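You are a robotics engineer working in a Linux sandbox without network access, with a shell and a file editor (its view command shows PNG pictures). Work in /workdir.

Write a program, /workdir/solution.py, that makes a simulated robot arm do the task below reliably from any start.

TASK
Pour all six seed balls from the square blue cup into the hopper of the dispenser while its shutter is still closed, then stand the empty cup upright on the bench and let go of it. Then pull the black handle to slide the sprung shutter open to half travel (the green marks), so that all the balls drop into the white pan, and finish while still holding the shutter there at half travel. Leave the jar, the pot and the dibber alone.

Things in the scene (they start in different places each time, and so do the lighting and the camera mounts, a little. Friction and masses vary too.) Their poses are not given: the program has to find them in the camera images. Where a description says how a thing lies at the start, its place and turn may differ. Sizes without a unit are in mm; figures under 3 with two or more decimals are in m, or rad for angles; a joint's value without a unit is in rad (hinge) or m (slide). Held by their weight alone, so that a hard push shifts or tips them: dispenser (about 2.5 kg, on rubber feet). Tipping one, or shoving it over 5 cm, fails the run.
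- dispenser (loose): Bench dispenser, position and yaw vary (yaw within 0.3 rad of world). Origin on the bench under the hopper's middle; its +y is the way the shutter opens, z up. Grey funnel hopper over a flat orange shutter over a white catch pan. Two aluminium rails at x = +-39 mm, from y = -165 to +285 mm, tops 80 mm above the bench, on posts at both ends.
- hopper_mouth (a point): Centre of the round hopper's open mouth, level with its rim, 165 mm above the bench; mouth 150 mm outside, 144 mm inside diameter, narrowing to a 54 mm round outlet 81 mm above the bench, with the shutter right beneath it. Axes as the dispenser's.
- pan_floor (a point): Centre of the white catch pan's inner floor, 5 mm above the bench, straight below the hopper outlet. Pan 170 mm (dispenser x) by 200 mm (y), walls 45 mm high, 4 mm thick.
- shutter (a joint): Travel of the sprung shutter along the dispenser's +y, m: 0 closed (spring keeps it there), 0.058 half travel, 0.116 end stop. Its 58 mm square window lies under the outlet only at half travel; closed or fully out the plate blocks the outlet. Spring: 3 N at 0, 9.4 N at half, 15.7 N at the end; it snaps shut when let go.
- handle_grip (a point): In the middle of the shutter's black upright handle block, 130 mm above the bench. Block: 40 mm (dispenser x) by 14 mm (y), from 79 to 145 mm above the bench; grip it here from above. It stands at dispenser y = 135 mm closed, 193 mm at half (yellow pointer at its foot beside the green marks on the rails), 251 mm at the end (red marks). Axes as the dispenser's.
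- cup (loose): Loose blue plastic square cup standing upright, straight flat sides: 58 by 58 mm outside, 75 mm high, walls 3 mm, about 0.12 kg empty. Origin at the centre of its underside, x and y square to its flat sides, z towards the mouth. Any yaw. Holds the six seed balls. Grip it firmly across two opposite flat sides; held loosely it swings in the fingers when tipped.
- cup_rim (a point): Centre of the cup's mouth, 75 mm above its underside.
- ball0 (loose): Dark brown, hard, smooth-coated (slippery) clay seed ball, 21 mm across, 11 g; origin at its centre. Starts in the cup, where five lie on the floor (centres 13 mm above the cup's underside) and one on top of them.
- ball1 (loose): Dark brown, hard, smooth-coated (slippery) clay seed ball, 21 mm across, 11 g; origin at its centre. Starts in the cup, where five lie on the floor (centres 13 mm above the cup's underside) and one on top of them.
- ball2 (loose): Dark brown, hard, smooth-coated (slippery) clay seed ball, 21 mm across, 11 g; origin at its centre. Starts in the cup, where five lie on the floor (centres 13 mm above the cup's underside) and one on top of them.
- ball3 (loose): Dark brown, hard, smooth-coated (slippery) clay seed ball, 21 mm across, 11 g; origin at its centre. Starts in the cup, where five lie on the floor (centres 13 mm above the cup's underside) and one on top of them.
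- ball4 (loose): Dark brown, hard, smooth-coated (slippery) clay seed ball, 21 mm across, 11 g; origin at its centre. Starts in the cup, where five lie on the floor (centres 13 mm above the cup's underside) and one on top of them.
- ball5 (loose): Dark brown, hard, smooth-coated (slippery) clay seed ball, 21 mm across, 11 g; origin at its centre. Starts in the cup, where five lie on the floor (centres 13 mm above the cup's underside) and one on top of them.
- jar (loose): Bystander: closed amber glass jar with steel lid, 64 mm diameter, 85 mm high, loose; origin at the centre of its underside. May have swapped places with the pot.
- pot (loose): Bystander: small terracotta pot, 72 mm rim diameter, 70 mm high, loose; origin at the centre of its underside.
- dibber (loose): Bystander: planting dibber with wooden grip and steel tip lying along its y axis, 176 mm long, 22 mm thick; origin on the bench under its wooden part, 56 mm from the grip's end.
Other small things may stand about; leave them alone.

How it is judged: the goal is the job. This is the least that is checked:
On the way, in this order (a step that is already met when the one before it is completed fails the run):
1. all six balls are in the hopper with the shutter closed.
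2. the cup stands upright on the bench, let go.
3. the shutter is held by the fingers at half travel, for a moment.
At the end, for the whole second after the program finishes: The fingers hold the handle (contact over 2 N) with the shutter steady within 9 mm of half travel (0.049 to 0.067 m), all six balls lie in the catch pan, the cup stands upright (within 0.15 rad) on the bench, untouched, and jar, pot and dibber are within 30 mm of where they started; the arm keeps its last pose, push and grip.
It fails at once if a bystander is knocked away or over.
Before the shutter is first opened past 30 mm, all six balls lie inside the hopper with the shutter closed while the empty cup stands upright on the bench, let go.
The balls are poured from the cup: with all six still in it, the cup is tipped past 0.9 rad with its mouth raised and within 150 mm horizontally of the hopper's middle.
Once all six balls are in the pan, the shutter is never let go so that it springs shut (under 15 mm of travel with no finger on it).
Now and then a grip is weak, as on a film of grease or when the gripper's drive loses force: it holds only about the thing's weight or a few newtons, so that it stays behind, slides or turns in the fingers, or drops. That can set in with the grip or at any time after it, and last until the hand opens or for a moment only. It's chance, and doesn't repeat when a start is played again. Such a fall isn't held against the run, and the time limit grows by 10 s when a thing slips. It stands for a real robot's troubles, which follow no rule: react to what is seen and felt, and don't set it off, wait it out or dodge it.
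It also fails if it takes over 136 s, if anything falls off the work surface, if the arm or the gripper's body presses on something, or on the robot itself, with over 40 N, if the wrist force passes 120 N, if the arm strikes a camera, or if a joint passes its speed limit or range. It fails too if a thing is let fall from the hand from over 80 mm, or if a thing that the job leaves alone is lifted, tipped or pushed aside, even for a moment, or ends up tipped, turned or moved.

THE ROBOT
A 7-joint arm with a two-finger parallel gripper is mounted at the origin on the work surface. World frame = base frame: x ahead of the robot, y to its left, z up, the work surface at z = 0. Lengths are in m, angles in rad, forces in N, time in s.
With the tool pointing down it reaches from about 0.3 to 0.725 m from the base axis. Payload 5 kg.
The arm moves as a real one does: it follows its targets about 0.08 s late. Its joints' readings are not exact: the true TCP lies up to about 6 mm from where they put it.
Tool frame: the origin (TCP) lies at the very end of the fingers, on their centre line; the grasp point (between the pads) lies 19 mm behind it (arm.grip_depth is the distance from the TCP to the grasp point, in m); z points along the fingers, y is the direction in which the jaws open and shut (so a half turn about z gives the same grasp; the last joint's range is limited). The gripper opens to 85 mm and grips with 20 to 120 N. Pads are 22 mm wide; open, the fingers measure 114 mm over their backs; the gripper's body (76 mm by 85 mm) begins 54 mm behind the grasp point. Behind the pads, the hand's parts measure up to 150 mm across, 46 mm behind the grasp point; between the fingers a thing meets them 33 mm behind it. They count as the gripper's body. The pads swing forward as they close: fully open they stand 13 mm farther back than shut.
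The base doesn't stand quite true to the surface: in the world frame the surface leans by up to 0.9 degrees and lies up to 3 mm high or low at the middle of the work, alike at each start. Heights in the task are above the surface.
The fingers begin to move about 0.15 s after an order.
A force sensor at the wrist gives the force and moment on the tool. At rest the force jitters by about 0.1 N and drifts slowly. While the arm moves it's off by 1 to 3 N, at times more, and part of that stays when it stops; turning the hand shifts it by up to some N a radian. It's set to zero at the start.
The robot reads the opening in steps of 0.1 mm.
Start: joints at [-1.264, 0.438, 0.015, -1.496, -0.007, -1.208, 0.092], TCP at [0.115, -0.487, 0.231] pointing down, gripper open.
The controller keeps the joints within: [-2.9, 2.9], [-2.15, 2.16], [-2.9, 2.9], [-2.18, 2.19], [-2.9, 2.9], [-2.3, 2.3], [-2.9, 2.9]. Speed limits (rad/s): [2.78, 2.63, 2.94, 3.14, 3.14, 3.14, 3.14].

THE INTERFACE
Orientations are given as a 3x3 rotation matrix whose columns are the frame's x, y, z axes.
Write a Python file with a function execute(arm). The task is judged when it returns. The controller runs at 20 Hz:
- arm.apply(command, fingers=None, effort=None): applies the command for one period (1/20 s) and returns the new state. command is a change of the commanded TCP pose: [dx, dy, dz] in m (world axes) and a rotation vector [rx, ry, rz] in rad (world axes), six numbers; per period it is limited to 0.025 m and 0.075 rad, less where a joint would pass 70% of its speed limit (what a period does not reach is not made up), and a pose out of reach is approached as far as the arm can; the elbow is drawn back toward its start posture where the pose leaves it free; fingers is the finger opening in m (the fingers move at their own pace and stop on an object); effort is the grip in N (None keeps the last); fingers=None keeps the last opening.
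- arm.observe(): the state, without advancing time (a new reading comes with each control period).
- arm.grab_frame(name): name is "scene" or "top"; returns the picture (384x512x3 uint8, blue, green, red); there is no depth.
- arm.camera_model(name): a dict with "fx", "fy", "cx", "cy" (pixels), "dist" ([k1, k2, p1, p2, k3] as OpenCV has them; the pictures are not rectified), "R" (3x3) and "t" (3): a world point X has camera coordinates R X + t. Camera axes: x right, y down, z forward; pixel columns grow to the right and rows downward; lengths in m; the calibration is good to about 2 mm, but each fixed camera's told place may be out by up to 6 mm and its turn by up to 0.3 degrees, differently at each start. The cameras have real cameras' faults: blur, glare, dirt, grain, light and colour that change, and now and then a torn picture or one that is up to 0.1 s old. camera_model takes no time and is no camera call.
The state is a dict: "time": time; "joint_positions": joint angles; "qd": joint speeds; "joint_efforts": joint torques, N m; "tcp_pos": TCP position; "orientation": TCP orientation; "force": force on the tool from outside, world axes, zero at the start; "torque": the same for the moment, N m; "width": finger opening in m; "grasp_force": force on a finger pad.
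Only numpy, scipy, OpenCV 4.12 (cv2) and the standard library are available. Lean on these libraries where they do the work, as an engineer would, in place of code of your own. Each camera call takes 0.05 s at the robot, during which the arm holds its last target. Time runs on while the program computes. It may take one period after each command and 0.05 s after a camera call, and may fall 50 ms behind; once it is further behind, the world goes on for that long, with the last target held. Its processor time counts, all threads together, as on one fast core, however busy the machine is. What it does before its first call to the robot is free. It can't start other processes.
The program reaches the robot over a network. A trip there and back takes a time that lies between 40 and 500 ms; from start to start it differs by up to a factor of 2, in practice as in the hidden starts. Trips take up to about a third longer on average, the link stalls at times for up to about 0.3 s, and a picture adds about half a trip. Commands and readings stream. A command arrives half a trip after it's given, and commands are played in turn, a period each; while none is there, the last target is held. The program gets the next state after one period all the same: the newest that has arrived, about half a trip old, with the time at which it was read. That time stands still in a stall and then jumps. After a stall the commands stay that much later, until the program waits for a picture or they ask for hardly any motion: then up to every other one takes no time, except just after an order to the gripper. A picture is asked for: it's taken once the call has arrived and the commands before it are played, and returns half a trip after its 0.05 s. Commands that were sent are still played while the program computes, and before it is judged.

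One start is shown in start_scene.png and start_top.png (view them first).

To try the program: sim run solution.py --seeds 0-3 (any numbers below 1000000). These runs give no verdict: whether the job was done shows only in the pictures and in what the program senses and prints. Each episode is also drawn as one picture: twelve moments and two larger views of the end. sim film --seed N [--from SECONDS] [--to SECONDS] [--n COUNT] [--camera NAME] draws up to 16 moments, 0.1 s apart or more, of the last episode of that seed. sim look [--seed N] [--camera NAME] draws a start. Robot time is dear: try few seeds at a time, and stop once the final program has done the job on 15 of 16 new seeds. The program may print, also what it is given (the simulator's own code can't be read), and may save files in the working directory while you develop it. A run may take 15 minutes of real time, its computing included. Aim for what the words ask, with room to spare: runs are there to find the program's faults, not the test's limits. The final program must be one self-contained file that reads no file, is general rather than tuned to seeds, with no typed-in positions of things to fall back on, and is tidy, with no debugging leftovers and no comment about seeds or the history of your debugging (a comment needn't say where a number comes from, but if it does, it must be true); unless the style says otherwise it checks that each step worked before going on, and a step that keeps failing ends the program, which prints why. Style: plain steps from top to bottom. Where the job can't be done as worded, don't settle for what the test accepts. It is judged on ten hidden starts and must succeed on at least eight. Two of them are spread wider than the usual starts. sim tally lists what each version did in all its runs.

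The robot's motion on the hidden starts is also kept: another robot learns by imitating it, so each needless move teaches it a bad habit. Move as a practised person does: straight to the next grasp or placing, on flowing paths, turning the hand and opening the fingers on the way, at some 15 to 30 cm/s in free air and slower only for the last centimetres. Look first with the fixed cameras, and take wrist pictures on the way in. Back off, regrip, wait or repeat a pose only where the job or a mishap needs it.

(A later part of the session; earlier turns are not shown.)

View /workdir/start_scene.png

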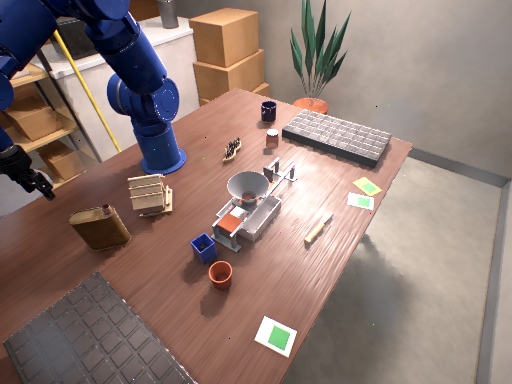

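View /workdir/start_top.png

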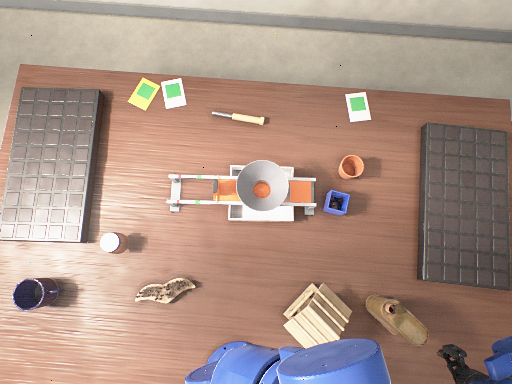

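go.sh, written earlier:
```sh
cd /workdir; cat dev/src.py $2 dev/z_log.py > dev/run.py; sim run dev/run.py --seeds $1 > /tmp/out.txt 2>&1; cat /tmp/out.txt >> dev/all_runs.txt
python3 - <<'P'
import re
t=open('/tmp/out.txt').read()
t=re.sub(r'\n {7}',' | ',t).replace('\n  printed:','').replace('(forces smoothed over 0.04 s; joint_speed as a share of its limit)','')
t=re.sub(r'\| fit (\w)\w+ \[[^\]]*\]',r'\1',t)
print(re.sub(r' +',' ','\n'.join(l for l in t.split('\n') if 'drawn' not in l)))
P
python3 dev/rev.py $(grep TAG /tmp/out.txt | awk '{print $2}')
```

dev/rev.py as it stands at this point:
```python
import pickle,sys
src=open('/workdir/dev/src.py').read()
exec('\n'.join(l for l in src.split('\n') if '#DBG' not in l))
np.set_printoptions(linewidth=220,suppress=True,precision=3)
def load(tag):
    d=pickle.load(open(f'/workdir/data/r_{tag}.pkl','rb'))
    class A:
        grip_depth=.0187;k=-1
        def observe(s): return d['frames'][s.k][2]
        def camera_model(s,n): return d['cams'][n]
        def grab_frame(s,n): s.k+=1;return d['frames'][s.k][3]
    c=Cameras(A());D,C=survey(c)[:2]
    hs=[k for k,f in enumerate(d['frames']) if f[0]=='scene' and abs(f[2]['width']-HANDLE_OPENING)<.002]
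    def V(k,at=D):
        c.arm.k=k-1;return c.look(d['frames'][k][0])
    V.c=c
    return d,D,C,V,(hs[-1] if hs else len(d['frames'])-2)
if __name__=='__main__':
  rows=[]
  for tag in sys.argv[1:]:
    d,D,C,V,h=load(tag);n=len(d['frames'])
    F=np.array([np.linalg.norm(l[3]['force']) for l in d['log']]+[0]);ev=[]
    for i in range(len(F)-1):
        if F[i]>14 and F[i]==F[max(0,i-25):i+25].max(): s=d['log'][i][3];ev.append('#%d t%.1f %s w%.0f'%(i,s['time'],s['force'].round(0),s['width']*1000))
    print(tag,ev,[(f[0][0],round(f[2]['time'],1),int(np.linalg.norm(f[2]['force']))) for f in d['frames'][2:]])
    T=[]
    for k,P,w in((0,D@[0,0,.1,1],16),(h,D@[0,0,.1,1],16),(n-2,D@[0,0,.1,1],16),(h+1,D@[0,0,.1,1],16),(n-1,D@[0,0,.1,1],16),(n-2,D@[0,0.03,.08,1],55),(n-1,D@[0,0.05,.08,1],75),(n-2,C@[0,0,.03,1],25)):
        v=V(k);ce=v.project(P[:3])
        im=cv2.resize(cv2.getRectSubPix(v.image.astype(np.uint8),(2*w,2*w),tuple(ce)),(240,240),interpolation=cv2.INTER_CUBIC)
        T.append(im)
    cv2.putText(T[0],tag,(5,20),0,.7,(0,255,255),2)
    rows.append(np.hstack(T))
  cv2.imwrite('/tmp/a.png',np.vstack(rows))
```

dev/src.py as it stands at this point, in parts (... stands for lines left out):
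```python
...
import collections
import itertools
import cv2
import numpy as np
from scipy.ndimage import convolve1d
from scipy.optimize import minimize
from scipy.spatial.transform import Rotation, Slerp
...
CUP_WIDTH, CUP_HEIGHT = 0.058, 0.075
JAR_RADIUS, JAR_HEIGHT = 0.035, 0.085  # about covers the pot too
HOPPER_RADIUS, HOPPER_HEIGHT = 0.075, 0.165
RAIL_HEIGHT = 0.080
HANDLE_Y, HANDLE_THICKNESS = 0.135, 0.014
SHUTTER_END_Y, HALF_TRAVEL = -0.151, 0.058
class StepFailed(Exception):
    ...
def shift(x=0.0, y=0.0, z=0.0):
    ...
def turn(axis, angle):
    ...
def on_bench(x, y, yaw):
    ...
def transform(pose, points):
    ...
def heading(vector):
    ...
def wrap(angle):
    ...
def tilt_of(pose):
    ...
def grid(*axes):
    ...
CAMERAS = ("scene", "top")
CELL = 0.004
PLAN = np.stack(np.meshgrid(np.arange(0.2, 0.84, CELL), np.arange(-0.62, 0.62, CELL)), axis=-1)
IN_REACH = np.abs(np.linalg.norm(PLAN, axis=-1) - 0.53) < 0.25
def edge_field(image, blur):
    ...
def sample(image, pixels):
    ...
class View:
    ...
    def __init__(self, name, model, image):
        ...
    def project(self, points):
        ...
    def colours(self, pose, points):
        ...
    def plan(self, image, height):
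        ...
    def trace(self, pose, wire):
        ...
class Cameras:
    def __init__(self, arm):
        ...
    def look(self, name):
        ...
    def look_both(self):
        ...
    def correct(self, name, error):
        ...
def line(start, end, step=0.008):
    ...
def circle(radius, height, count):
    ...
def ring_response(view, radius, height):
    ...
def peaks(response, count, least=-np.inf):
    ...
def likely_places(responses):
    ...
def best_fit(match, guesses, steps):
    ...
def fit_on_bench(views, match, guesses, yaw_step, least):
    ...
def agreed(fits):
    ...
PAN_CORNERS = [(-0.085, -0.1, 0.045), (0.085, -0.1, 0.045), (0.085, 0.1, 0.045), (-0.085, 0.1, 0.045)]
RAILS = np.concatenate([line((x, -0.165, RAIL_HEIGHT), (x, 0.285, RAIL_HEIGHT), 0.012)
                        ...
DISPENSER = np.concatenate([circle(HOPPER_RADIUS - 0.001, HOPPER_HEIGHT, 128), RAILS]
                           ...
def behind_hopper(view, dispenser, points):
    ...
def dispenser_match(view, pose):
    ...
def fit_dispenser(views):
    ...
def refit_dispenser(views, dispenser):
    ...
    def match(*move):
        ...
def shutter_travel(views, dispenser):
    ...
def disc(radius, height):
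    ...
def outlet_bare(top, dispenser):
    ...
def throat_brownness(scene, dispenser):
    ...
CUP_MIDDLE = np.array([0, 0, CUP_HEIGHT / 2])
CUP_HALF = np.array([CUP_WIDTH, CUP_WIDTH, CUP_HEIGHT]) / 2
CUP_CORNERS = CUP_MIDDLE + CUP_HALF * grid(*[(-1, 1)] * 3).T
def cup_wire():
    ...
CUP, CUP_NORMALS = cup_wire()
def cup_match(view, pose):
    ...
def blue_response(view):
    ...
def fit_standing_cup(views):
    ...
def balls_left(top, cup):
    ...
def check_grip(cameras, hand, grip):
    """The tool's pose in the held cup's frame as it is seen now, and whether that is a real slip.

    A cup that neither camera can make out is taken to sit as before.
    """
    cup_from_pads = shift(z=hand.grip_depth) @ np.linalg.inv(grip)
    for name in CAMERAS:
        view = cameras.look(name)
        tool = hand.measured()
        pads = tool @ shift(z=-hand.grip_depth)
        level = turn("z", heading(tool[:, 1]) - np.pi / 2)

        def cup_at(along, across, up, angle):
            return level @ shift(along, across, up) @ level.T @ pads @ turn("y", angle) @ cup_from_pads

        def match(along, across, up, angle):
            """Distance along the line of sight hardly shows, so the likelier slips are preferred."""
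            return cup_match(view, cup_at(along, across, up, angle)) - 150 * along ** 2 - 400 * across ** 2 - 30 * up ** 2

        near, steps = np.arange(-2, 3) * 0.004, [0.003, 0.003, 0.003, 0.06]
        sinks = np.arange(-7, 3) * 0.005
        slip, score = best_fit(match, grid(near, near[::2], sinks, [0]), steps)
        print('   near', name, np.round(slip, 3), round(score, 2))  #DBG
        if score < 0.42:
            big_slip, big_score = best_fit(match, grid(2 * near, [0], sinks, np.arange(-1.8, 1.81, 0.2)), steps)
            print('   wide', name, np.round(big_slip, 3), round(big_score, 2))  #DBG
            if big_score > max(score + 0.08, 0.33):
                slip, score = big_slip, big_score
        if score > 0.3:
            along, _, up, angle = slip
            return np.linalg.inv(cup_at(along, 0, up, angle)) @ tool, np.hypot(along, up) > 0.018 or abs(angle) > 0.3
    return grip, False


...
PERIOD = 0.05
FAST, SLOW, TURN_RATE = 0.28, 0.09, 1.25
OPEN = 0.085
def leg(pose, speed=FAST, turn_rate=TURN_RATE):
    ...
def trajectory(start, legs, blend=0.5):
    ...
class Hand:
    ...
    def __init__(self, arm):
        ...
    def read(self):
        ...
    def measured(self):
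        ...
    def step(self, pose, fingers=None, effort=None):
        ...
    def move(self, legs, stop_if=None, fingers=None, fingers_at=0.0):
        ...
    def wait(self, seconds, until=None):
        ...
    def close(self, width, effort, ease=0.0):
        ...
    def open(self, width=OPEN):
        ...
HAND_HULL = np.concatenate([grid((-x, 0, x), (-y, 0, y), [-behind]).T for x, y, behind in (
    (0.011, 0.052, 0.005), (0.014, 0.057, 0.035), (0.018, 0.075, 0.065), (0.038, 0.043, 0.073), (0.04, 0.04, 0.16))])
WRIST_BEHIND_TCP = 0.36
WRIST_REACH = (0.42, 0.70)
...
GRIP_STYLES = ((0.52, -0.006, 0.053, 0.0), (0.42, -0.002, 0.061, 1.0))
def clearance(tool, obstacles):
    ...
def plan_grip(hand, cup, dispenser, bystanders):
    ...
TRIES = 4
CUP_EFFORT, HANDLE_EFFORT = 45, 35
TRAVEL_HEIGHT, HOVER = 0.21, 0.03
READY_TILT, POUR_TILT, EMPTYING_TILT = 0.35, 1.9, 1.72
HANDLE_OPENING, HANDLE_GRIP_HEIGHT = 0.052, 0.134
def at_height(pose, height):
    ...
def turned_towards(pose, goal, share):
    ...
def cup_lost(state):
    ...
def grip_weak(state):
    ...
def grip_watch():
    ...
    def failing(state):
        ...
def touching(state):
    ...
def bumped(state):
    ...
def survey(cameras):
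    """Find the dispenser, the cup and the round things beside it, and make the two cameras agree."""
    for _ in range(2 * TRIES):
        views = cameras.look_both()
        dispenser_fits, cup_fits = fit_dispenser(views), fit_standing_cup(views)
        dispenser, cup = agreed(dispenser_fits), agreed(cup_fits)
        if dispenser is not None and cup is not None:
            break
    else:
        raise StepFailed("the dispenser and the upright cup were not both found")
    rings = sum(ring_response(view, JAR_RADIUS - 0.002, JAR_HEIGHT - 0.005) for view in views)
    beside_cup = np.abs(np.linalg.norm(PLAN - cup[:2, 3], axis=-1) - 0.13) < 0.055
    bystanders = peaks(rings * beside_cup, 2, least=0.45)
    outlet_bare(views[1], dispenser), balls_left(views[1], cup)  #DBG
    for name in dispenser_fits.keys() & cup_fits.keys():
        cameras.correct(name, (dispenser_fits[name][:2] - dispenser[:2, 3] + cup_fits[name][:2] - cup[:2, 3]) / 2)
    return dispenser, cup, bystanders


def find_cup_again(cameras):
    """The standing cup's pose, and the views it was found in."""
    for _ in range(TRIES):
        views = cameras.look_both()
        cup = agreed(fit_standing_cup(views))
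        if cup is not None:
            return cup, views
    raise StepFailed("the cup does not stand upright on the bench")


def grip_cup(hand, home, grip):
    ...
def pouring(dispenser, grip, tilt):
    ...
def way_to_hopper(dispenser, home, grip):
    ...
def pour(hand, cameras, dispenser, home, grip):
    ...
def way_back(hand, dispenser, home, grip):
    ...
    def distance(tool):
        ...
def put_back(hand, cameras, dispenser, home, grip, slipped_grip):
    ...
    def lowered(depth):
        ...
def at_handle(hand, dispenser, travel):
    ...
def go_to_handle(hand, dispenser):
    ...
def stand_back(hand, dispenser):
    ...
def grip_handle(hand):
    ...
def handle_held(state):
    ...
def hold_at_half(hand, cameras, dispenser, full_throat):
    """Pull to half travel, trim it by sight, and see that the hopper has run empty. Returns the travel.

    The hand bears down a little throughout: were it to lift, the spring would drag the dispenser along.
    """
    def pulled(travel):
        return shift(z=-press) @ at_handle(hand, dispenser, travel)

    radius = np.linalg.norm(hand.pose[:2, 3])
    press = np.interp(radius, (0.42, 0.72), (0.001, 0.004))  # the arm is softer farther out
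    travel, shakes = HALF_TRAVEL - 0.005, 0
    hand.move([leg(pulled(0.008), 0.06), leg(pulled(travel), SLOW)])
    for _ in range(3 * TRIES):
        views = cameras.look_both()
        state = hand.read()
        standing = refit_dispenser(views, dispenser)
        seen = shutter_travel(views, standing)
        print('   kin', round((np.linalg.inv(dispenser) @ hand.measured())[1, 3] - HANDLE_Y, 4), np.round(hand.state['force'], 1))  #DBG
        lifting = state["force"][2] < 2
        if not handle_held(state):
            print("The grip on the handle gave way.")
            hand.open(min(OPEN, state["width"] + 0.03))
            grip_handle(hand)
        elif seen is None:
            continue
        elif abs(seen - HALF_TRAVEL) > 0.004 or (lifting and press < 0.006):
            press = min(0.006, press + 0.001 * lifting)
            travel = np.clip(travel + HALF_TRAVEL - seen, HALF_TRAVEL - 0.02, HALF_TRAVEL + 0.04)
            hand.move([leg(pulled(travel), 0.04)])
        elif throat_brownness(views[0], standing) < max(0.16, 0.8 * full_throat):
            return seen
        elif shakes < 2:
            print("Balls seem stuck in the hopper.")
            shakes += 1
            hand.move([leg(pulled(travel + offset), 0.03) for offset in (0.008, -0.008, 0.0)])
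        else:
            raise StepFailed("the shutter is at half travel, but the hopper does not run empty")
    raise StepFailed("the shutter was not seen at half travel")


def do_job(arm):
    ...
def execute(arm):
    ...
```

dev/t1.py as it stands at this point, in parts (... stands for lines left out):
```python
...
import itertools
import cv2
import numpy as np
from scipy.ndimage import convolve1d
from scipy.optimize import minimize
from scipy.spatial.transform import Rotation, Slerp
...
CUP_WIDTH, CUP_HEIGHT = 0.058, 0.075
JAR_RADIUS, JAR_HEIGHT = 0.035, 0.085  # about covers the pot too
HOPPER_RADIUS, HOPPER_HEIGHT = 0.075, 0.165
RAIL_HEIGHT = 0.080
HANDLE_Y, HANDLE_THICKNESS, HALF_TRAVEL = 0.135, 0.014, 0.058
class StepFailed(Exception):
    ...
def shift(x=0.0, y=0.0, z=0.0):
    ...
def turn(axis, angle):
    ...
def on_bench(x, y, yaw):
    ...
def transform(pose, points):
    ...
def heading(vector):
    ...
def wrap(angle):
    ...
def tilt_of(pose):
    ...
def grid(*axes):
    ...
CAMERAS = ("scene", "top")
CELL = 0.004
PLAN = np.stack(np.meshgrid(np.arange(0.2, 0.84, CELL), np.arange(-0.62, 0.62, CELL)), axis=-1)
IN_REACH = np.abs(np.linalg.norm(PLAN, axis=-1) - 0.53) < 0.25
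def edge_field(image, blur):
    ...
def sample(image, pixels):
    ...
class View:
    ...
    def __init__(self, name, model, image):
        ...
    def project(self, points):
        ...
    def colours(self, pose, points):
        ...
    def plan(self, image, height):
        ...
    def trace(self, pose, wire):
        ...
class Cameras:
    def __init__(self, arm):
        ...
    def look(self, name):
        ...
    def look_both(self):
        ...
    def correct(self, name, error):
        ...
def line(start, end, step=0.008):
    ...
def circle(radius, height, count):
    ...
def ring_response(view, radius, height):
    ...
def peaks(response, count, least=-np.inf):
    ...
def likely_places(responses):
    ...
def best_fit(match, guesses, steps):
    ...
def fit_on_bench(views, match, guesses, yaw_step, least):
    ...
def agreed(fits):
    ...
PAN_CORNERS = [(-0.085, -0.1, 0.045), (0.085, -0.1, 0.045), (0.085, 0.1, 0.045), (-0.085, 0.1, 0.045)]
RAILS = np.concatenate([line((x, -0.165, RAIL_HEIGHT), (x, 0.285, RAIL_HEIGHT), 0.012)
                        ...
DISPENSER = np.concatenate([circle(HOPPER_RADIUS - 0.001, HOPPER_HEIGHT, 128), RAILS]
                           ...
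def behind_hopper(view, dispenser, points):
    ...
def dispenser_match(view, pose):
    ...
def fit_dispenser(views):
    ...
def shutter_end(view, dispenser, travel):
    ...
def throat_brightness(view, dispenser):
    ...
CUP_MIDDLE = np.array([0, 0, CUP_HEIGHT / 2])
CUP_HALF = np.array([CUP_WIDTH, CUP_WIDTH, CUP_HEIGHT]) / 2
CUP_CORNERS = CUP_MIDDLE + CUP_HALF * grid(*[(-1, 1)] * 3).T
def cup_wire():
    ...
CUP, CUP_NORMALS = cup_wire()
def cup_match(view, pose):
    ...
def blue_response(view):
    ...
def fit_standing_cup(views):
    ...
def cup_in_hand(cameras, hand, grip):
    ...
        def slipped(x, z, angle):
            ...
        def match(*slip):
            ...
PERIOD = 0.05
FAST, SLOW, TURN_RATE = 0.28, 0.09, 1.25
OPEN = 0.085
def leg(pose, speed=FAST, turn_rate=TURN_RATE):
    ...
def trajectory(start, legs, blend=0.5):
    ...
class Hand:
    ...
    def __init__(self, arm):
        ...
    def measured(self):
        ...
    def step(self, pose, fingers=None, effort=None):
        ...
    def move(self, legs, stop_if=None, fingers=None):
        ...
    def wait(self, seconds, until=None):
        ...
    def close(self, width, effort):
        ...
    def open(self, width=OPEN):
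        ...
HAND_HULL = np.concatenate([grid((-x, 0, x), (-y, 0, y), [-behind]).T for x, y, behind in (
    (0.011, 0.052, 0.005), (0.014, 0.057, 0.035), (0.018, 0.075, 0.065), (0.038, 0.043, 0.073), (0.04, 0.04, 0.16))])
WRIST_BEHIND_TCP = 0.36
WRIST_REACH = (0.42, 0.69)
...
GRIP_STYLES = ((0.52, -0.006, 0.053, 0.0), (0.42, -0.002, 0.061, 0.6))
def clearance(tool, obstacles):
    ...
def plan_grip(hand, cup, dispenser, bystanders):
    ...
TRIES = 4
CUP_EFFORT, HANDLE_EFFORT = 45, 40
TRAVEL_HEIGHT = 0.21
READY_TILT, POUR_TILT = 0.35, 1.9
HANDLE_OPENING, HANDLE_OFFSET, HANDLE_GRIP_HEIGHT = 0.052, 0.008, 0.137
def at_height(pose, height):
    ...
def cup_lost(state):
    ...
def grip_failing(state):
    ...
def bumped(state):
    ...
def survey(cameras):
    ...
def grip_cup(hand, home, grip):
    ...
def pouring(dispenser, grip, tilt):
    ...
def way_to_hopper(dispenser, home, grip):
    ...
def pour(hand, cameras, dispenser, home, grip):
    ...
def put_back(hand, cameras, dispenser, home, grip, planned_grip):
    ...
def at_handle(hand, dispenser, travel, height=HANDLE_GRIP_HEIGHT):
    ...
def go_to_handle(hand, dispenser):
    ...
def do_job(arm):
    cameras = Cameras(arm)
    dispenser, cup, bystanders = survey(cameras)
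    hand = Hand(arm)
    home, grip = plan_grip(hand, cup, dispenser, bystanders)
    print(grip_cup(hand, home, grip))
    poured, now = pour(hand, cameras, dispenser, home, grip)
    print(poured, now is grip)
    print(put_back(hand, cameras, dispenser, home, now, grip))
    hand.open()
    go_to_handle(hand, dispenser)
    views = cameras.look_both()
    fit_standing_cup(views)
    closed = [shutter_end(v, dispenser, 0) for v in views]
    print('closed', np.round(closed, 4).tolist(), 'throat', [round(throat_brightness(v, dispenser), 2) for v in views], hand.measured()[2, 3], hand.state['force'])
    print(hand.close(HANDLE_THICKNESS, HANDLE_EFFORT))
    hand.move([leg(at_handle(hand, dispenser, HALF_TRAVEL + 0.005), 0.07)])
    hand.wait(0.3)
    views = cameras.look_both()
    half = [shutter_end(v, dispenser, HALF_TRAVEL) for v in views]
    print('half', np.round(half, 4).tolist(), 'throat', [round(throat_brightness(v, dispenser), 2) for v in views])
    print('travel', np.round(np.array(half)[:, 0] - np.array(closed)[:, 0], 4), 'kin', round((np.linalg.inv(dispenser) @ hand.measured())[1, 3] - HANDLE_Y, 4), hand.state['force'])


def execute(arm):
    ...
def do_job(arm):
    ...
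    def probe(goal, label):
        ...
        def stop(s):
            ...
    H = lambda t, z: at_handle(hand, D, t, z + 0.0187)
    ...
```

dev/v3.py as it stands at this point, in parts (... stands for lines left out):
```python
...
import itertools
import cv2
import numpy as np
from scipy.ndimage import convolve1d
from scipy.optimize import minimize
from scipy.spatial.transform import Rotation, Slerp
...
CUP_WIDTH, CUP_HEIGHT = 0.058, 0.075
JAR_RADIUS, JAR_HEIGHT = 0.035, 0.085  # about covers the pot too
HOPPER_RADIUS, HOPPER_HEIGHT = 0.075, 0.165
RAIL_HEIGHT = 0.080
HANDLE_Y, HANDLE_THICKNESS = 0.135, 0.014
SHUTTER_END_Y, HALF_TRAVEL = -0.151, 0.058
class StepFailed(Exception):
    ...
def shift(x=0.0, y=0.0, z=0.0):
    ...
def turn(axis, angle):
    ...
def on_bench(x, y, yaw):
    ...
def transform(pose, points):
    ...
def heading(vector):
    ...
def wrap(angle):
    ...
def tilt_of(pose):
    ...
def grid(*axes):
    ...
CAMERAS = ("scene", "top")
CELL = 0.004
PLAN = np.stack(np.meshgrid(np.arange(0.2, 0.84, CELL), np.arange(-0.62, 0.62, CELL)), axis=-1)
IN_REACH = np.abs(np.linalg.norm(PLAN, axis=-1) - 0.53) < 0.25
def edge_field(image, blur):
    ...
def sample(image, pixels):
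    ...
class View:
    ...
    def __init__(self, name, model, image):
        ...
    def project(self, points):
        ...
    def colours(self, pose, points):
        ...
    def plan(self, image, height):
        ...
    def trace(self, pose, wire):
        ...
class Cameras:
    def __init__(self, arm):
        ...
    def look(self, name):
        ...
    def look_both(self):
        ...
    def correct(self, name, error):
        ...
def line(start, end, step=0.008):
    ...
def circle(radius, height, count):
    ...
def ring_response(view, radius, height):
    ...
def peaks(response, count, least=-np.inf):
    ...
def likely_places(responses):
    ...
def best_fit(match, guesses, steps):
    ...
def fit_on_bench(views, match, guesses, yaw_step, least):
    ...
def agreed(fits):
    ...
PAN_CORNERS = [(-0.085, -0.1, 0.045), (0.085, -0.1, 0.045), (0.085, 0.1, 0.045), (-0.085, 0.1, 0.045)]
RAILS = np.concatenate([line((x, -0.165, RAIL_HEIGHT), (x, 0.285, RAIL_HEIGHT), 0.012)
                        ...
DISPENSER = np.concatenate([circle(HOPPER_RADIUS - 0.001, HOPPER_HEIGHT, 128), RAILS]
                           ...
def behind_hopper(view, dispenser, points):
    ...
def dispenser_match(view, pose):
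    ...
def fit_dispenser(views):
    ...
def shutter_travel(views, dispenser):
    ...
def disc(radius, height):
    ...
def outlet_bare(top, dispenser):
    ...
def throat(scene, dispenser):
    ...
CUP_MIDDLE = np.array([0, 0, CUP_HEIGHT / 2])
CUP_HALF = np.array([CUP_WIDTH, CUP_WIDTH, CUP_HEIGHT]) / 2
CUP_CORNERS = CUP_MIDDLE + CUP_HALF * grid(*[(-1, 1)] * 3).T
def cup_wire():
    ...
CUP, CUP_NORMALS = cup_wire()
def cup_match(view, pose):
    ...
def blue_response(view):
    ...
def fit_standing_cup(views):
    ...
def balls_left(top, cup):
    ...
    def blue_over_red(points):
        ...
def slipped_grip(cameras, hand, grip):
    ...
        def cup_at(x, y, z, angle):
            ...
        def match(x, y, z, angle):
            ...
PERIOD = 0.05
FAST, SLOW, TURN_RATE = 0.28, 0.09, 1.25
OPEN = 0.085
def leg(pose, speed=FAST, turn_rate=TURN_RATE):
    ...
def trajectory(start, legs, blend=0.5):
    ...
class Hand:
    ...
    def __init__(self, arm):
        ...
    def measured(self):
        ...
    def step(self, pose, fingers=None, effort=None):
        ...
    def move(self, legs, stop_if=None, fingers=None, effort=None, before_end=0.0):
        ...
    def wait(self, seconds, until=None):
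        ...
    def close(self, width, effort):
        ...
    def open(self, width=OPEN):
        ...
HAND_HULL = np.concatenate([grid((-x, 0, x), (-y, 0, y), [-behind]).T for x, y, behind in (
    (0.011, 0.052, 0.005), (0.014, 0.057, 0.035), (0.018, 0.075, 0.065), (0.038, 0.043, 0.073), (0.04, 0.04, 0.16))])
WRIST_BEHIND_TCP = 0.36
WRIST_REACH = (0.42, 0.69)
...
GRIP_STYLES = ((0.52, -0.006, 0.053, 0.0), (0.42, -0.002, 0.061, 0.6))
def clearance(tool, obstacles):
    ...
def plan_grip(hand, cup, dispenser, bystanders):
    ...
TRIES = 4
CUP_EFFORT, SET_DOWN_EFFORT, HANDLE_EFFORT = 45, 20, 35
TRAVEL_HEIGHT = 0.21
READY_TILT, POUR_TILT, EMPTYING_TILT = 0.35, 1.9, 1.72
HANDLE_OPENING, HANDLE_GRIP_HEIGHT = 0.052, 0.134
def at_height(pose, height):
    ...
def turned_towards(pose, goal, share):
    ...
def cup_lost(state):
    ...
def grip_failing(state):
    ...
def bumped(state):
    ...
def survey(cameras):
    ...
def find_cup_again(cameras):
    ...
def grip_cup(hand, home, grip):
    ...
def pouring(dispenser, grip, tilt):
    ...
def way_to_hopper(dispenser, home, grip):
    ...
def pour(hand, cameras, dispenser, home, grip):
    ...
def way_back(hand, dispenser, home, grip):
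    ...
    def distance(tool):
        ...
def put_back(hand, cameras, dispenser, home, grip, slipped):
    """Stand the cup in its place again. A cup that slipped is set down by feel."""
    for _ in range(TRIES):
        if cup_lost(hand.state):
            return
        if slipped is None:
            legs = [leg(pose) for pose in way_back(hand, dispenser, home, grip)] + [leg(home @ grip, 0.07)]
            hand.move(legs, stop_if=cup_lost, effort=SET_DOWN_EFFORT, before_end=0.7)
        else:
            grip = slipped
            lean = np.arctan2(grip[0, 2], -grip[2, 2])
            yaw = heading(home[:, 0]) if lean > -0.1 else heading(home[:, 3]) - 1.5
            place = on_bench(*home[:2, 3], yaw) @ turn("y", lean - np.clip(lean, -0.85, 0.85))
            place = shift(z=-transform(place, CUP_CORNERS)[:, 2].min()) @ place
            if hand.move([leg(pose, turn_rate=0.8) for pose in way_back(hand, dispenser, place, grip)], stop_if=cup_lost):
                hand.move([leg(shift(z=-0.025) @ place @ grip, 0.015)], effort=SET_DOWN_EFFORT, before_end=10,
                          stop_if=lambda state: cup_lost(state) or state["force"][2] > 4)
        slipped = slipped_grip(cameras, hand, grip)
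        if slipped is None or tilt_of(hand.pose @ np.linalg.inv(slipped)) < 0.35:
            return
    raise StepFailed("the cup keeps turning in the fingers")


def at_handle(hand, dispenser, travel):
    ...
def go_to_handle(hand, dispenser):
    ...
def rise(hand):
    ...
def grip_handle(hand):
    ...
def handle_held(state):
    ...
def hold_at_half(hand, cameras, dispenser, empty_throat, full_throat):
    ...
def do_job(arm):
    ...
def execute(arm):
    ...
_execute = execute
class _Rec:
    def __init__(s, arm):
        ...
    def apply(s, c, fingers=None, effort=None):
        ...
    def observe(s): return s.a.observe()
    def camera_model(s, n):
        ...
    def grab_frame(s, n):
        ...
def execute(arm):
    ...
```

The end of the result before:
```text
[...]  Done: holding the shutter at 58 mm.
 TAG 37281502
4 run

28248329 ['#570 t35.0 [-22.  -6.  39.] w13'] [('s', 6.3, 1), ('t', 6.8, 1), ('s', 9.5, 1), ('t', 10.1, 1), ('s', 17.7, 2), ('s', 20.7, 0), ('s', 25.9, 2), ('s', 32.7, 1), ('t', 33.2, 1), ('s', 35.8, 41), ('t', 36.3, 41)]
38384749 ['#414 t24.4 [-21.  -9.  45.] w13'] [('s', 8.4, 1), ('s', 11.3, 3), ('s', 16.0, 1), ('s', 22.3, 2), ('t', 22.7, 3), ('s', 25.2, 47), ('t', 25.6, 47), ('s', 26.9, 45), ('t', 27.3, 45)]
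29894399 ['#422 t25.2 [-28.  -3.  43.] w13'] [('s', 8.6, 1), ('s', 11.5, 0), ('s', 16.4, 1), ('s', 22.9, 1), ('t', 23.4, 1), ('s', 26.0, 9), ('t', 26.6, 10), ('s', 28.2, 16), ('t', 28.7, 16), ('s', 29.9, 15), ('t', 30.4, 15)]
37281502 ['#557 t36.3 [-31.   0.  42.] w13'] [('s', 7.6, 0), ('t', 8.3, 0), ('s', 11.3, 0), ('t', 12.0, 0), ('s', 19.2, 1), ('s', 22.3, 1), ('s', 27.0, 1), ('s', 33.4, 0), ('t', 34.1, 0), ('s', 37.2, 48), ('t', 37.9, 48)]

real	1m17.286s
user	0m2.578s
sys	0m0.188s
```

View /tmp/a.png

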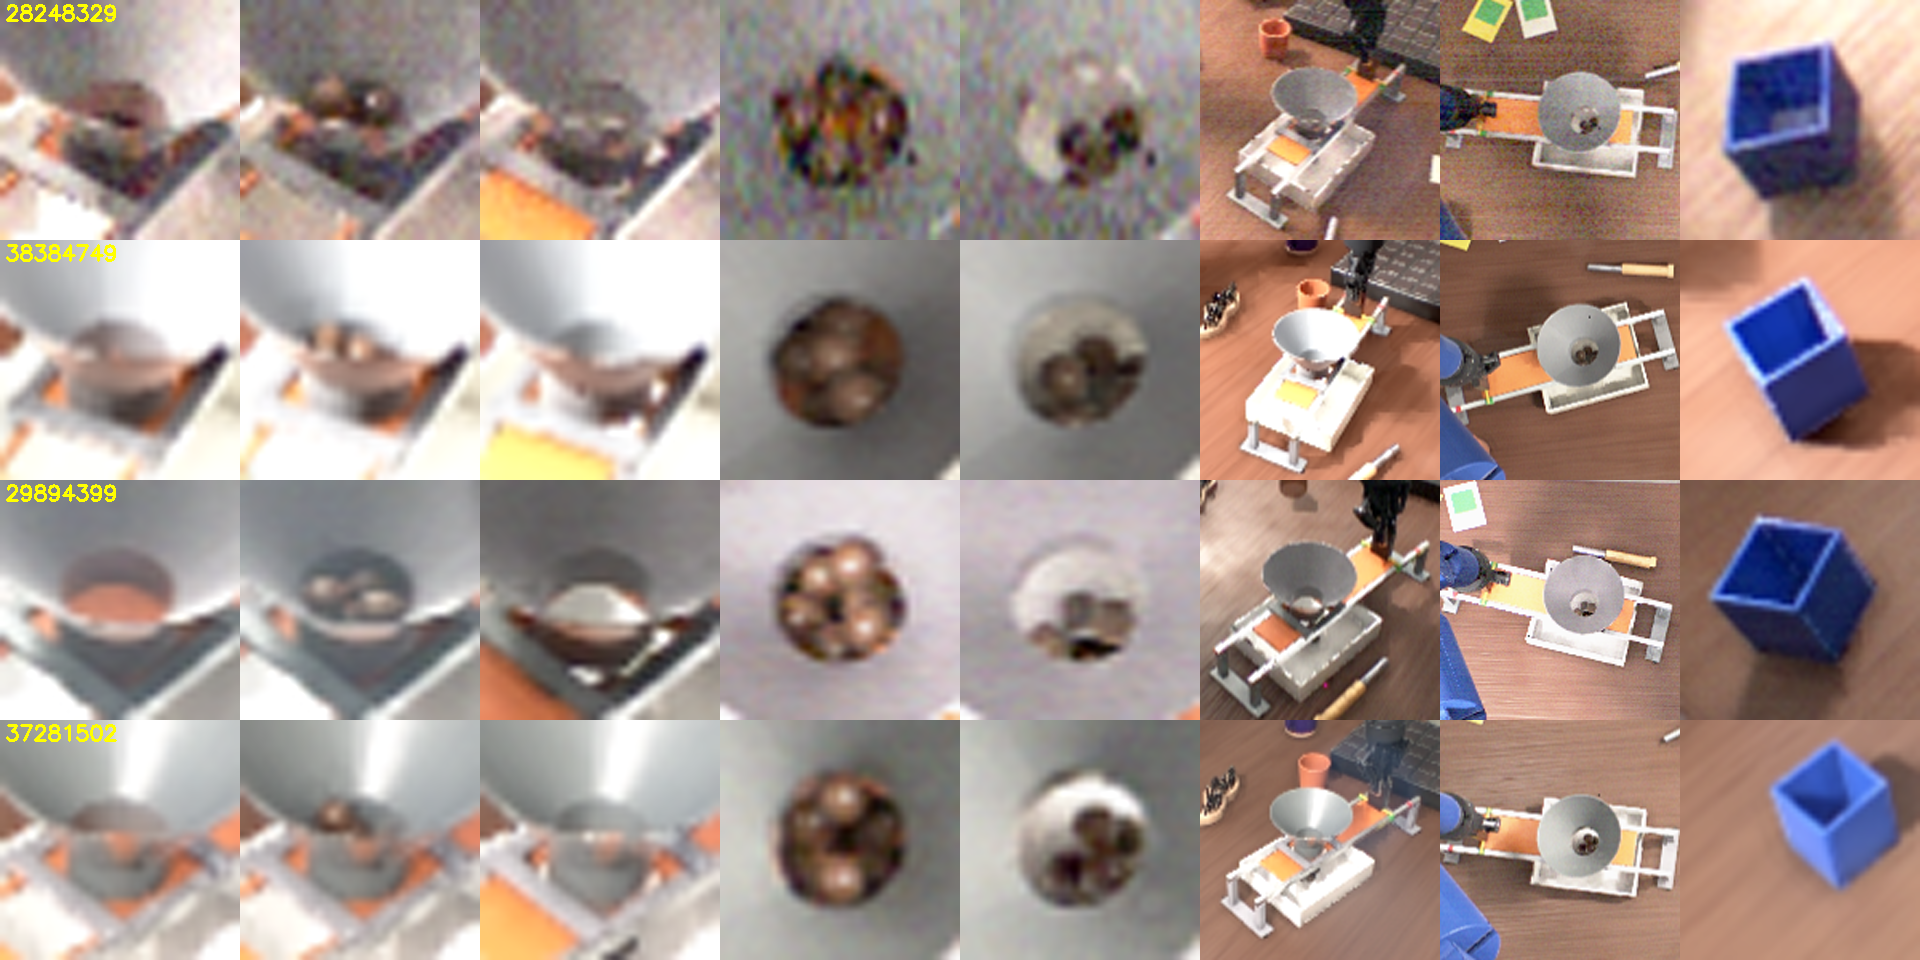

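```bash
cd /workdir; python3 - <<'E'
s=open('dev/src.py').read()
def rep(a,b):
    global s
    assert s.count(a)==1,a
    s=s.replace(a,b)
rep("(0.42, 0.72), (0.001, 0.004)","(0.45, 0.72), (0.001, 0.0028)")
rep('''        views = cameras.look_both()
        state = hand.read()
''','''        hand.wait(0.3)
        views = cameras.look_both()
        state = hand.read()
''')
rep('''    cup_from_pads = shift(z=hand.grip_depth) @ np.linalg.inv(grip)
''','''    if cup_lost(hand.state):
        return grip, False
    hand.wait(0.1)
    cup_from_pads = shift(z=hand.grip_depth) @ np.linalg.inv(grip)
''')
open('dev/src.py','w').write(s)
E
cat > dev/fault2.py <<'E'

# dev-only: the first grip is secretly different from the believed one
_job, _grip_cup, _check = do_job, grip_cup, check_grip
ST = {}
def grip_cup(hand, home, grip):
    if ST.pop('first', False):
        d = shift(z=hand.grip_depth)
        grip = shift(z=0.02) @ grip if ST['kind'] == 'slid' else grip @ np.linalg.inv(d) @ turn('y', ST['angle'] * np.sign(grip[1, 1])) @ d
        print('   real lean', round(np.arctan2(grip[0, 2], -grip[2, 2]), 2))
    return _grip_cup(hand, home, grip)
def check_grip(c, h, g):
    if ST.pop('skip', False): return g, False
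    return _check(c, h, g)
def do_job(arm):
    tag = '%08d' % (abs(arm.camera_model('top')['t'][0]) * 1e9 % 1e8)
    ST.update({'08060757': dict(kind='slid'), '20610995': dict(kind='turned', angle=0.6), '06762137': dict(kind='turned late', angle=0.85, skip=True)}[tag], first=True)
    print('FAULT', ST['kind'])
    _job(arm)
E
time bash dev/go.sh 13,14,15 dev/fault2.py
```

View /tmp/a.png

```text
seed 13: ran (42.05 s, 0.39 s of it while the program computed)
 peaks : {'wrist_N': 43.97, 'joint_speed': 0.39}
 FAULT slid s 0.43 t 0.57 s 0.75 t 0.67 | outlet orange 0.98 | cup brown 0.79 blue 54 min -24 | grip: lean rel 123 clear 0.05 cost 0.34 z 0.037 | real lean 0.52 | near scene [ 0.007 -0. -0.022 -0.033] 0.58 | near scene [ 0.001 -0. -0.004 -0.01 ] 0.64 | gap 0.0261
 The grip on the cup did not hold. s 0.77 t 0.67 | grip: lean rel 124 clear 0.051 cost 0.36 z 0.037 | near scene [ 0.003 0.002 -0.004 -0.104] 0.56 | near scene [ 0.002 -0.003 -0.004 0.072] 0.41 | wide scene [ 0.002 -0.003 -0.004 0.072] 0.41 | near scene [ 0.003 -0. -0.009 -0.04 ] 0.64 | gap 0.02 s 0.76 t 0.7 | cup brown 0.0 blue 102 min 46 | outlet orange 0.03 | throat 0.11 | refit [-0.0009 0.0008 0.002 ] 0.85 | shutter scene 0.0565 0.28 | shutter top 0.0595 0.25 | kin 0.0531 [-13.3 -8.7 27.5] | throat 0.02
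 Done: holding the shutter at 58 mm.
 TAG 08060757
seed 14: ran (38.9 s, 0.3 s of it while the program computed)
 peaks : {'wrist_N': 38.62, 'joint_speed': 0.46}
 FAULT turned s 0.38 t 0.48 s 0.76 t 0.49 | outlet orange 1.0 | cup brown 0.37 blue 65 min -18 | grip: lean rel 118 clear 0.019 cost 0.25 z 0.037 | real lean -0.08 | near scene [-0.002 0. 0.007 0.65 ] 0.58 | near scene [ 0.005 0.001 0.001 -0.101] 0.47 | gap 0.027
 The grip on the cup did not hold. s 0.74 t 0.12 | grip: lean rel 93 clear 0.016 cost 1.17 z 0.044 | near scene [-0.005 0.001 0.002 -0.056] 0.57 | near scene [ 0.006 -0.002 -0.004 0.007] 0.65 | near scene [-0.002 0.001 0.004 -0.043] 0.63 | gap 0.0331 s 0.74 t 0.56 | cup brown 0.0 blue 99 min 41 | outlet orange 0.07 | throat 0.22 | refit [-0.0002 -0.0002 0.0006] 0.83 | shutter scene 0.0595 0.25 | shutter top 0.061 0.23 | kin 0.0518 [ -2.9 -10. 20.1] | throat 0.06
 Done: holding the shutter at 60 mm.
 TAG 20610995
seed 15: ran (55.48 s, 0.43 s of it while the program computed)
 peaks : {'wrist_N': 53.06, 'joint_speed': 0.57}
 FAULT turned late s 0.49 t 0.49 s 0.78 t 0.6 | outlet orange 1.0 | cup brown 0.51 blue 76 min -33 | grip: lean rel 147 clear 0.041 cost 0.76 z 0.037 | real lean -0.33 | near scene [ 0. -0.001 -0. 0.096] 0.16 | wide scene [ 0. -0.001 -0. 0.822] 0.39 | near scene [ 0. -0.001 0.004 0.043] 0.56 | gap 0.0331
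 The grip on the cup did not hold. s 0.78 t 0.34 | grip: lean rel -175 clear 0.066 cost 1.42 z 0.037 | near scene [ 0.006 -0.001 0.005 0.018] 0.62 | near scene [ 0.004 -0.002 0.005 -0.065] 0.55 | near scene [-0.003 -0.009 0.006 0.044] 0.71 | gap 0.0351 s 0.81 t 0.58 | cup brown 0.0 blue 105 min 48 | outlet orange 0.03 | throat 0.18 | refit [0.0018 0.0033 0.0032] 0.93 | shutter scene 0.0505 0.28 | shutter top 0.053 0.12 | kin 0.0479 [-8. -7.4 6.1] | refit [0.0025 0.0061 0.0008] 0.93 | shutter scene 0.0545 0.29 | shutter top 0.054 0.14 | kin 0.0546 [-4.2 -9.1 1.2] | refit [0.0026 0.0062 0.0017] 0.93 | shutter scene 0.058 0.3 | shutter top 0.0565 0.14 | kin 0.0584 [-8.9 -7.7 9.6] | throat 0.03
 Done: holding the shutter at 58 mm.
 TAG 06762137
3 run

08060757 ['#231 t13.5 [-4.  4. 24.] w57', '#232 t13.5 [-4.  4. 24.] w57', '#233 t13.5 [-4.  4. 24.] w57', '#234 t13.5 [-4.  4. 24.] w57', '#235 t13.5 [-4.  4. 24.] w57', '#560 t32.8 [-7. 12. 42.] w57', '#675 t39.5 [-18.  -8.  33.] w13'] [('s', 7.8, 1), ('s', 10.6, 2), ('s', 15.7, 1), ('t', 16.1, 0), ('s', 21.9, 1), ('s', 25.0, 2), ('s', 29.1, 1), ('s', 36.9, 1), ('t', 37.3, 1), ('s', 40.1, 31), ('t', 40.6, 31)]
20610995 ['#82 t5.2 [ 3.  1. 20.] w58', '#210 t12.7 [-4. 10. 38.] w58', '#600 t35.9 [-8. -8. 27.] w13'] [('s', 8.3, 1), ('s', 11.0, 1), ('s', 14.7, 0), ('t', 15.2, 0), ('s', 20.9, 1), ('s', 23.9, 1), ('s', 27.9, 1), ('s', 33.6, 0), ('t', 34.1, 0), ('s', 37.0, 22), ('t', 37.5, 22)]
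06762137 ['#92 t6.1 [ 4. -1. 24.] w58', '#317 t19.1 [-10.   2.  53.] w58', '#641 t39.2 [-4.  2. 16.] w57', '#762 t46.8 [-15.   1.  12.] w13', '#816 t52.4 [-10.  -8.   9.] w13'] [('s', 12.1, 1), ('s', 16.3, 1), ('s', 21.4, 0), ('t', 22.1, 1), ('s', 30.0, 1), ('s', 33.2, 0), ('s', 38.0, 1), ('s', 44.3, 1), ('t', 45.0, 0), ('s', 48.3, 12), ('t', 49.0, 12), ('s', 50.7, 10), ('t', 51.4, 10), ('s', 53.1, 15), ('t', 53.9, 15)]

real	1m35.137s
user	0m2.316s
sys	0m0.173s
```

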